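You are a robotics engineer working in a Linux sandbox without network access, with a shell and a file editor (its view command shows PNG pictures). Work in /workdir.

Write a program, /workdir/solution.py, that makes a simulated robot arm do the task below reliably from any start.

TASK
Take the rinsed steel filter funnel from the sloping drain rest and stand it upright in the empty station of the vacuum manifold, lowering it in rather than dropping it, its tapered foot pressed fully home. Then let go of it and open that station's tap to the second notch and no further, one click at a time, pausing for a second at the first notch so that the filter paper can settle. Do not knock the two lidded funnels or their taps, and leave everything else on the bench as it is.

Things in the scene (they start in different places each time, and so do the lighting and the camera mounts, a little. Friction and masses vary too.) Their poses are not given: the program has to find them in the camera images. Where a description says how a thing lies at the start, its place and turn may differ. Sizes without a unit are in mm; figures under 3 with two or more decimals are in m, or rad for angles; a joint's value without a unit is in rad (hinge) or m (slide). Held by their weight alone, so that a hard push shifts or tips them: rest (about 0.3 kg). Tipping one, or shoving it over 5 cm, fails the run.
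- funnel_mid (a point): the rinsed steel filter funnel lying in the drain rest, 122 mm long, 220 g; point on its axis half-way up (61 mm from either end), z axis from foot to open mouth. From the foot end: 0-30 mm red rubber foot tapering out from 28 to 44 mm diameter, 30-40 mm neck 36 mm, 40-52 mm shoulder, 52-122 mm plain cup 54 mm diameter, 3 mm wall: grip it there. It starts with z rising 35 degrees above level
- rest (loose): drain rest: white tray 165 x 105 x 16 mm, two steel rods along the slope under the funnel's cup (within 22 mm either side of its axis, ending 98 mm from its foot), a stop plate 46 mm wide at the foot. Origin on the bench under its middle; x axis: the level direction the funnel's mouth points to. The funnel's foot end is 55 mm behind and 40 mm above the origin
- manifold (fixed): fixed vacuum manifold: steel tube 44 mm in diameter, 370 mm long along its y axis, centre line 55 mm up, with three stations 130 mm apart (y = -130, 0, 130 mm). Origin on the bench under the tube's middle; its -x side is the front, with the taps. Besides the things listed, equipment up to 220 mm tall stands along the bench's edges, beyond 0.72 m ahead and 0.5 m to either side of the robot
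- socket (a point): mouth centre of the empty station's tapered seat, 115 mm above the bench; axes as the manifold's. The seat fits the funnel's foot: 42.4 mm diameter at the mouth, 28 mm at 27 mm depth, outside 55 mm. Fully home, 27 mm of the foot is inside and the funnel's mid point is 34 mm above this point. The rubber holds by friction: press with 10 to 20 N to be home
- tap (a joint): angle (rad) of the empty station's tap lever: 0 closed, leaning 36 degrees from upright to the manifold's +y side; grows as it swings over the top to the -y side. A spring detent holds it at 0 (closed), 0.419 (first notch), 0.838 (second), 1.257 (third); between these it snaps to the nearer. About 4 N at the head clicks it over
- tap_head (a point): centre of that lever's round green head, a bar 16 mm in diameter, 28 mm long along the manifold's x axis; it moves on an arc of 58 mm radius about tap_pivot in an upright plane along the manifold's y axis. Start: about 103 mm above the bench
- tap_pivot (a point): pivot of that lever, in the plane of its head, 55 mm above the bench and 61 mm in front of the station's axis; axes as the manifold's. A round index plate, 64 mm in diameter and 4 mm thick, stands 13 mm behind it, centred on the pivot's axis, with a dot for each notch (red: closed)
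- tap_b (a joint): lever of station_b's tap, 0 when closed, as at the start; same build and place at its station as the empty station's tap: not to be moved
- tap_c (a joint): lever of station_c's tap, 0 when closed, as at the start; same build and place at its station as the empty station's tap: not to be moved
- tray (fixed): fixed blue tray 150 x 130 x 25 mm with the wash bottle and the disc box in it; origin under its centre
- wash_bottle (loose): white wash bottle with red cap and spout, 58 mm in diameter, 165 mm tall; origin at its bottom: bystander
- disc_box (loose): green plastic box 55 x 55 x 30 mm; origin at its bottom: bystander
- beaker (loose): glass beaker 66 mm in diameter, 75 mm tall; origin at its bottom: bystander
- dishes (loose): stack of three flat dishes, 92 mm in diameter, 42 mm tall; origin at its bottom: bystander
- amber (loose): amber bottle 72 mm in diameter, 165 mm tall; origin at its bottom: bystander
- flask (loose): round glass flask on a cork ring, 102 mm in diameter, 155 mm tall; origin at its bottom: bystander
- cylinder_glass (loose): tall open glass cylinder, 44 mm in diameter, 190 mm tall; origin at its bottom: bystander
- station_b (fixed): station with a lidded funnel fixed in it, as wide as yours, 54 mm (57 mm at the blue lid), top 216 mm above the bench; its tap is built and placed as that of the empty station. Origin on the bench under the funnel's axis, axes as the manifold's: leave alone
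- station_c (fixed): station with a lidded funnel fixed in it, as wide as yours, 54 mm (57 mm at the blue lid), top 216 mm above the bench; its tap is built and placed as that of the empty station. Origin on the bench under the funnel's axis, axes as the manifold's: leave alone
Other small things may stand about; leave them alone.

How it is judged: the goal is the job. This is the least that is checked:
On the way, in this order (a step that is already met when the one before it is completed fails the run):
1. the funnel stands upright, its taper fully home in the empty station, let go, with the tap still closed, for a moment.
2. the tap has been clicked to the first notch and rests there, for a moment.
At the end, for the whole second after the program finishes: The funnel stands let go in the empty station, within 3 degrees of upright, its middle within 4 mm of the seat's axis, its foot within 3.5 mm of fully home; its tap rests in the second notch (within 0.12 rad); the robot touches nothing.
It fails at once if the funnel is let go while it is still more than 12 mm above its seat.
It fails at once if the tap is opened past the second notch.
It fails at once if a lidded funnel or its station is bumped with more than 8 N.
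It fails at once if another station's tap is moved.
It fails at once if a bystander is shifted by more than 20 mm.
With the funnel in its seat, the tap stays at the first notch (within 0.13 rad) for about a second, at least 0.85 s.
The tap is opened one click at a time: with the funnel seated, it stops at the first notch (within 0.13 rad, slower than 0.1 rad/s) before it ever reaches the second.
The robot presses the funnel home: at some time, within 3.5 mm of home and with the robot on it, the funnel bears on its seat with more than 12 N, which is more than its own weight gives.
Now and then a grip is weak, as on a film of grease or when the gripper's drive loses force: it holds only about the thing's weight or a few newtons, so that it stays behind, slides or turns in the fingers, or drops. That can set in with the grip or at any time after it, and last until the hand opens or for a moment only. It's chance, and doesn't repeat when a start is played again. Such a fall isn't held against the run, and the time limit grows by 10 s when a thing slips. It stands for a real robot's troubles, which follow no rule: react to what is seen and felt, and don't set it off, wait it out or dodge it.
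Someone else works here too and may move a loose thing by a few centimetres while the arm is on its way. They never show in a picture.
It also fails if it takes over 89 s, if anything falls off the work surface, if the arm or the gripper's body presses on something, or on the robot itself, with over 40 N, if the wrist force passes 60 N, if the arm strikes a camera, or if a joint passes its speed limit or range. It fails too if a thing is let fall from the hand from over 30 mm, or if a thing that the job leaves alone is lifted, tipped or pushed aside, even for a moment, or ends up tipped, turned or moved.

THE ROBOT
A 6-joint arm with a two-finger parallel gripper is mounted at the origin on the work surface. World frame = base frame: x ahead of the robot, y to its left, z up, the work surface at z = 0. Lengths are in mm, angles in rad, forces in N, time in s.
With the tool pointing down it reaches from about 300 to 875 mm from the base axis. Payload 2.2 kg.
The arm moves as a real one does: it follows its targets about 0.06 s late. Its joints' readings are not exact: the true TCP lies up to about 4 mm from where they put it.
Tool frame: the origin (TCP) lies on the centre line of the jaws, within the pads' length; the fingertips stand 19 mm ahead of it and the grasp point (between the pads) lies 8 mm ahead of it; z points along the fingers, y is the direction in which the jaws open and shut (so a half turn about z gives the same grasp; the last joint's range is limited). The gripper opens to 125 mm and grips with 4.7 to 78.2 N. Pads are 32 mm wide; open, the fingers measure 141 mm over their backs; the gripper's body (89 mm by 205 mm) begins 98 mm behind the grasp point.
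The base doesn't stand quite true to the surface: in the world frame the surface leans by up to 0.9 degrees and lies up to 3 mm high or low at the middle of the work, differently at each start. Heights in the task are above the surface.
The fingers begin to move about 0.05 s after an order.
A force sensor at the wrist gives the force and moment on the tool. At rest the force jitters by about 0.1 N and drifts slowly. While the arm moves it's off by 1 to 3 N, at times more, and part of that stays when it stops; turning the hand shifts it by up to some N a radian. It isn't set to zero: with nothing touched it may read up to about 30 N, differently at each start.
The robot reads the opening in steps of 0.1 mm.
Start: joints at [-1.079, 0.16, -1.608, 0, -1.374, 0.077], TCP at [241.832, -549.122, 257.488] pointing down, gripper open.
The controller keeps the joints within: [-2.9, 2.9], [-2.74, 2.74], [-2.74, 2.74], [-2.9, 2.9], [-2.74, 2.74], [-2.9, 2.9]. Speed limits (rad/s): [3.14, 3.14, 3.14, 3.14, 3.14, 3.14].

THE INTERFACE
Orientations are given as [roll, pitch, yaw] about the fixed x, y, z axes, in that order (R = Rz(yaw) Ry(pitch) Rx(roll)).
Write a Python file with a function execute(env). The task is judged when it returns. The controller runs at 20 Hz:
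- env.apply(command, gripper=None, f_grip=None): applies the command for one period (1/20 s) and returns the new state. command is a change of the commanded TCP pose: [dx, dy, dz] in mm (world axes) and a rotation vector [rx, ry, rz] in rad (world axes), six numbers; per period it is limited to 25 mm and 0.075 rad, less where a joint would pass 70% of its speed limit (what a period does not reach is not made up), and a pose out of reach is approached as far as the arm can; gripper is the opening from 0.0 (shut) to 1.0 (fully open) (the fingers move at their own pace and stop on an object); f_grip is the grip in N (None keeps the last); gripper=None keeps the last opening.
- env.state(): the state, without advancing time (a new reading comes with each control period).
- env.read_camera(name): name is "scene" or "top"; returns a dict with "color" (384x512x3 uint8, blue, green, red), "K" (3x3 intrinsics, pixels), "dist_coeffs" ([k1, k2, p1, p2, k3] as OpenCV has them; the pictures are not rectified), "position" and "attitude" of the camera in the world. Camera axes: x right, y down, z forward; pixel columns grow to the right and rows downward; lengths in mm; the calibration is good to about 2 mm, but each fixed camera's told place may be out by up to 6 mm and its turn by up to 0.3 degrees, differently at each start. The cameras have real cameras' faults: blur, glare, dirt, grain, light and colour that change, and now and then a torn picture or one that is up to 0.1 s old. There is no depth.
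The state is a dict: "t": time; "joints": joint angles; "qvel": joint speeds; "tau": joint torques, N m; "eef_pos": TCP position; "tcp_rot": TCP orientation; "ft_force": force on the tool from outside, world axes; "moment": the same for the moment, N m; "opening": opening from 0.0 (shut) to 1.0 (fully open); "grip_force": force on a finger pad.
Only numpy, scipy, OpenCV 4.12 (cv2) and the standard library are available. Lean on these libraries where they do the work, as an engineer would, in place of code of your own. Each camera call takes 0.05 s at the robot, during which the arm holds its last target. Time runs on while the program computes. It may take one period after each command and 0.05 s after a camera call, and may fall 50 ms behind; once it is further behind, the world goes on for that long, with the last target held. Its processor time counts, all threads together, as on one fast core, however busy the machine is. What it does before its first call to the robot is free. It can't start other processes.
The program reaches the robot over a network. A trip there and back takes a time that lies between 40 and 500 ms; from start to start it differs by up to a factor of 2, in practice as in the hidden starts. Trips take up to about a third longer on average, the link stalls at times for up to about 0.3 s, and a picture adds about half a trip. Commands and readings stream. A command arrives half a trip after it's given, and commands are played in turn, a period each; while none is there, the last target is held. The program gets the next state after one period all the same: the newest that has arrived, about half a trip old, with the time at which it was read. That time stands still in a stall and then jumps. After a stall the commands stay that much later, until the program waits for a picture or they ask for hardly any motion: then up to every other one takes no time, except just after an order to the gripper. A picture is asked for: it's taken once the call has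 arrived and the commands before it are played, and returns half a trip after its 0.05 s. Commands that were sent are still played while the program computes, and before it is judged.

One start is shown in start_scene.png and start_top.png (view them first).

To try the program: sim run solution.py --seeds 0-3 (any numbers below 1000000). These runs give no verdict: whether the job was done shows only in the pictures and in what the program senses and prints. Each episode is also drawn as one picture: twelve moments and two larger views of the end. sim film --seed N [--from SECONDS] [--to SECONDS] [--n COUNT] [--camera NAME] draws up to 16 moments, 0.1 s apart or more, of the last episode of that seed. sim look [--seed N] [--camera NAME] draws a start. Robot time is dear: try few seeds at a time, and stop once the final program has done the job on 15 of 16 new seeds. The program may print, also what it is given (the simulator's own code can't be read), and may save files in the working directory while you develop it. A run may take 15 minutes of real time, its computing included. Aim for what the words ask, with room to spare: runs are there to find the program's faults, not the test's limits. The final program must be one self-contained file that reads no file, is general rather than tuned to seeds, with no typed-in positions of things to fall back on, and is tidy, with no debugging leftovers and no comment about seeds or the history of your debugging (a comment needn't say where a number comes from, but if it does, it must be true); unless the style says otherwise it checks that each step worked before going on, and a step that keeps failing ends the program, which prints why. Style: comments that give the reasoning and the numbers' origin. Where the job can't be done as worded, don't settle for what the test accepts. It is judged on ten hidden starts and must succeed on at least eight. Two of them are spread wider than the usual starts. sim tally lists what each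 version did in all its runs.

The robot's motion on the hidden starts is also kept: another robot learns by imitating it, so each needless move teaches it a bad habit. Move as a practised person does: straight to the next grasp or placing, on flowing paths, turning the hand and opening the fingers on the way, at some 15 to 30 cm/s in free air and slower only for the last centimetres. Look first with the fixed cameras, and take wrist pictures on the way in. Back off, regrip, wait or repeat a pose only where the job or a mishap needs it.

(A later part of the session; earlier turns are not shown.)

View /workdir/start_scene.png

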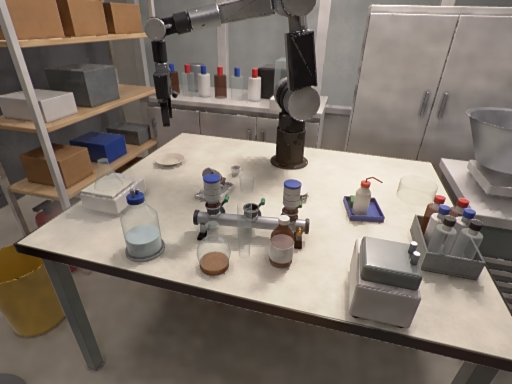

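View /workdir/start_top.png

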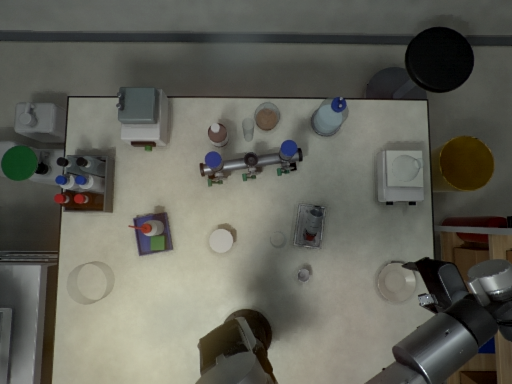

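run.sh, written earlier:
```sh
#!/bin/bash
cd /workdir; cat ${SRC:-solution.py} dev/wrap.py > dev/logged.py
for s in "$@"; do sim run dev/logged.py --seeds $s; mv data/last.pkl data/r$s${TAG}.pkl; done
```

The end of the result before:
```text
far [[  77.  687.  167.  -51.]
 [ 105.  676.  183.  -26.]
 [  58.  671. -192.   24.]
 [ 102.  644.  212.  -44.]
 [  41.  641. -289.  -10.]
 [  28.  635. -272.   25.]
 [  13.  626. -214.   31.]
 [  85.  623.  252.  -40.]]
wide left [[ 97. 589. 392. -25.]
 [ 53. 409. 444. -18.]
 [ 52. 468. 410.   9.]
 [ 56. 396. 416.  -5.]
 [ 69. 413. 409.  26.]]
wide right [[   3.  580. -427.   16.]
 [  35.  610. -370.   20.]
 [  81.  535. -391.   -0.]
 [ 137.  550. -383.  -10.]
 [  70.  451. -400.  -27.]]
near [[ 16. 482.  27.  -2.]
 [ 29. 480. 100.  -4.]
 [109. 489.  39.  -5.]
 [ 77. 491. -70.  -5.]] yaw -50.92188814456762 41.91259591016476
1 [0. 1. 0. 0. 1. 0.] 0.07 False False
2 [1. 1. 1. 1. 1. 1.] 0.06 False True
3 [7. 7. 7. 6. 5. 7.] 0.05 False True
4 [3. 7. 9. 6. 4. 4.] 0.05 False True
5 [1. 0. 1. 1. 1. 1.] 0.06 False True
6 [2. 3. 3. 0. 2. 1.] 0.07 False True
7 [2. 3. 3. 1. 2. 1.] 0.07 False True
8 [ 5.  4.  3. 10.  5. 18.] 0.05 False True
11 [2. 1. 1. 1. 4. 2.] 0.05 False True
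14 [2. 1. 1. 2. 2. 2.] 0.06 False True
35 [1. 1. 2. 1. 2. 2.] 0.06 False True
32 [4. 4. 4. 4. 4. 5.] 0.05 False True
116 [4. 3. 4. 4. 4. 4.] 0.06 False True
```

```bash
cd /workdir; F='grep -v -e ^1.run -e printed: -e drawn -e manifold -e funnel.\['; dev/run.sh 77 97 41 | cut -c1-200 | $F
echo "open 2 12 58" > dev/fault.txt; TAG=a dev/run.sh 9 | cut -c1-200| $F
echo "weak 70 999" > dev/fault.txt; TAG=b dev/run.sh 10 | cut -c1-200| $F
echo "open 32 8 58" > dev/fault.txt; TAG=c dev/run.sh 12 | cut -c1-250 ; : > dev/fault.txt
```

```text
seed 77: ran (18.9 s, 0.42 s of it while the program computed)
  peaks (forces smoothed over 0.04 s; joint_speed as a share of its limit): {'wrist_N': 14.36, 'joint_speed': 0.38}
    plan 15 35 0 84
    again 23.1 22.8 [ 2.  -0.5 -0.1] 0.0
    grip 5.95 54.2 54 [-0.5 -1.2  1.2]
      held 31.4 [4.3 0.8 1.6] [0.1 0.1]
      held 30.9 [4.7 1.  1.8] [0.6 0.1]
    pressed 12.0333 [-3.6 -3.4 14.9] hand-home [-1.5  0.4  6. ] grip [-5.8 -0.4  4.4] rot [-0.3 -0.3 -0. ]
    click 1 14.8833 [4.2 0.4]
    click 2 16.4417 [ 3.5 -0. ]
    tap [ 0.001  0.018  0.181 -0.003]
      seated 28.2 [ 2. -2.  6.]
    Done: the funnel is seated and its tap is at the second notch.
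seed 97: ran (18.9 s, 0.44 s of it while the program computed)
  peaks (forces smoothed over 0.04 s; joint_speed as a share of its limit): {'wrist_N': 14.19, 'joint_speed': 0.37}
    plan 15 35 0 60
    again 27.1 27.4 [ 0.3 -3.1  0.1] 5.4
    grip 6.425 54.1 55 [-1.1 -2.1  2.3]
      held 28.1 [-3.1  2.2  2.8] [-0.4  0. ]
      held 26.5 [-3.4  2.6  2.4] [-1.3  0. ]
    pressed 12.2 [-2.  -4.3 15. ] hand-home [-1.2  1.3  4.5] grip [ 1.9 -1.   1.8] rot [-0.2 -0.3  0. ]
    click 1 14.9 [3.1 0.1]
    click 2 16.45 [5.1 0. ]
    tap [0.005 0.003 0.141 0.005]
      seated 32.7 [-2. -0.  3.]
    Done: the funnel is seated and its tap is at the second notch.
seed 41: ran (19.82 s, 0.41 s of it while the program computed)
  peaks (forces smoothed over 0.04 s; joint_speed as a share of its limit): {'wrist_N': 22.61, 'joint_speed': 0.39}
    plan 15 35 0 51
    again 12.3 15.1 [-4.3  2.6  0.1] 1.4
    grip 4.7 53.9 55 [ 0.2 -0.2  0.8]
      held 27.6 [-5.5  7.6  1.6] [ 0.2 -0. ]
      held 27.6 [-5.6  6.9  2.1] [ 1.1 -0. ]
    pressed 13.025 [-1.5  0.6 17.8] hand-home [ 1.8  1.3 -2.7] grip [ 7.3 -6.3 -4.3] rot [-0.  -0.1  0.2]
    click 1 15.725 [ 3.7 -0.4]
    click 2 17.325 [ 3.9 -0.5]
    tap [0.004 0.    0.18  0.007]
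      seated 33.6 [-0.  2.  3.]
    Done: the funnel is seated and its tap is at the second notch.
seed 9: ran (21.91 s, 0.57 s of it while the program computed)
  peaks (forces smoothed over 0.04 s; joint_speed as a share of its limit): {'wrist_N': 47.3, 'joint_speed': 0.28}
    plan 15 35 0 63
    again 30.3 28.0 [-0.1  1.5  1.5] 0.8
    grip 5.2833 53.9 55 [0.7 1.  1. ]
    Trying again: the grip gave way
      seated 0.6 [-0.  0.  3.]
    again 32.7 29.4 [0.5 1.2 2.3] 1.4
    plan 15 35 0 63
    again 32.4 30.4 [0.7 1.1 1.7] 0.1
    grip 9.7667 53.8 55 [0.5 0.1 1.2]
      held 35.7 [ 0.5  1.9 -0.5] [ 0.6 -0. ]
      held 34.3 [ 0.8  2.  -0.4] [1.5 0. ]
    pressed 14.85 [-3.7  0.9 14.9] hand-home [-1.2  0.2  5.8] grip [-1.7 -1.7  6.4] rot [-0.  -0.4 -0. ]
    click 1 17.8 [ 3.  -0.6]
    click 2 19.4 [ 4.1 -0.3]
    tap [ 0.011  0.005  0.195 -0.026]
      seated 36.7 [2. 0. 3.]
    Done: the funnel is seated and its tap is at the second notch.
seed 10: ran (23.66 s, 0.45 s of it while the program computed)
  peaks (forces smoothed over 0.04 s; joint_speed as a share of its limit): {'wrist_N': 16.27, 'joint_speed': 0.27}
    plan 15 35 0 58
    again 36.3 36.1 [2.3 0.1 1.2] 0.6
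    grip 6.3 54.3 54 [ 0.1 -1.   0.1]
      held 33.5 [-6.3  1.9  3.9] [0.4 0. ]
      held 33.2 [-6.3  1.9  4. ] [0.9 0. ]
      seated 29.6 [-4.  0.  3.]
    Gripping again: the funnel slides in the fingers instead of going home.
    grip 15.8 53.9 55 [ 0.1 -0.3 -0.3]
    pressed 16.6 [-0.5 -0.8 15.3] hand-home [ 0.2 -3.1 -0.4] grip [ 0.2 -3.1 -0.4] rot [ 0.   0.1 -0. ]
    click 1 19.5 [ 3.5 -0.3]
    click 2 21.1 [4.1 0.1]
    tap [-0.004 -0.017  0.165 -0.002]
      seated 40.1 [2. 0. 3.]
    Done: the funnel is seated and its tap is at the second notch.
seed 12: ran (12.28 s, 1.23 s of it while the program computed)
  peaks (forces smoothed over 0.04 s; joint_speed as a share of its limit): {'wrist_N': 4.35, 'joint_speed': 0.36}
  printed:
    manifold [628.5  57.   -2.5] 0.0 [0.64 0.62] [-0.5 -0.4 -0.2  1.3]
    funnel [24.7, 1.1, 0.9] [([470.0, 304.0, 36.2], 20, 35, 39.3), ([573.3, -112.5, 39.3], 99, 35, -10.1), ([766.4, 14.4, 39.8], 160, 35, -10.8)]
    plan 15 35 0 17
    again 40.7 38.5 [-0.8 -0.2 -1. ] -0.5
    grip 6.3833 53.9 55 [0.9 0.2 1.8]
    Trying again: the funnel has slipped from the fingers
      seated -2.7 [-4. -2. -6.]
    again -5.8 0.2 [ 37.  -28.8  -2.4] -21.4
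    funnel [16.8, 16.7, 15.7] [([366.5, -74.0, 22.7], -1, 15, 19.5), ([372.2, -77.1, 36.4], 19, 36, 9.8), ([362.9, -73.1, 23.6], -2, 1, 22.5), ([366.7, -77.9, 57.2], 22, -14, 8.3), ([550.1, -98.1, 25.5], 9, 13, 2.3), ([767.4, 69.1, 20.3], -169, 18, -
    Stopped: the funnel lies where the hand cannot take it and stand it up
seed 12 drawn, picture: /workdir/pics/film_38_12.png
1 run
```

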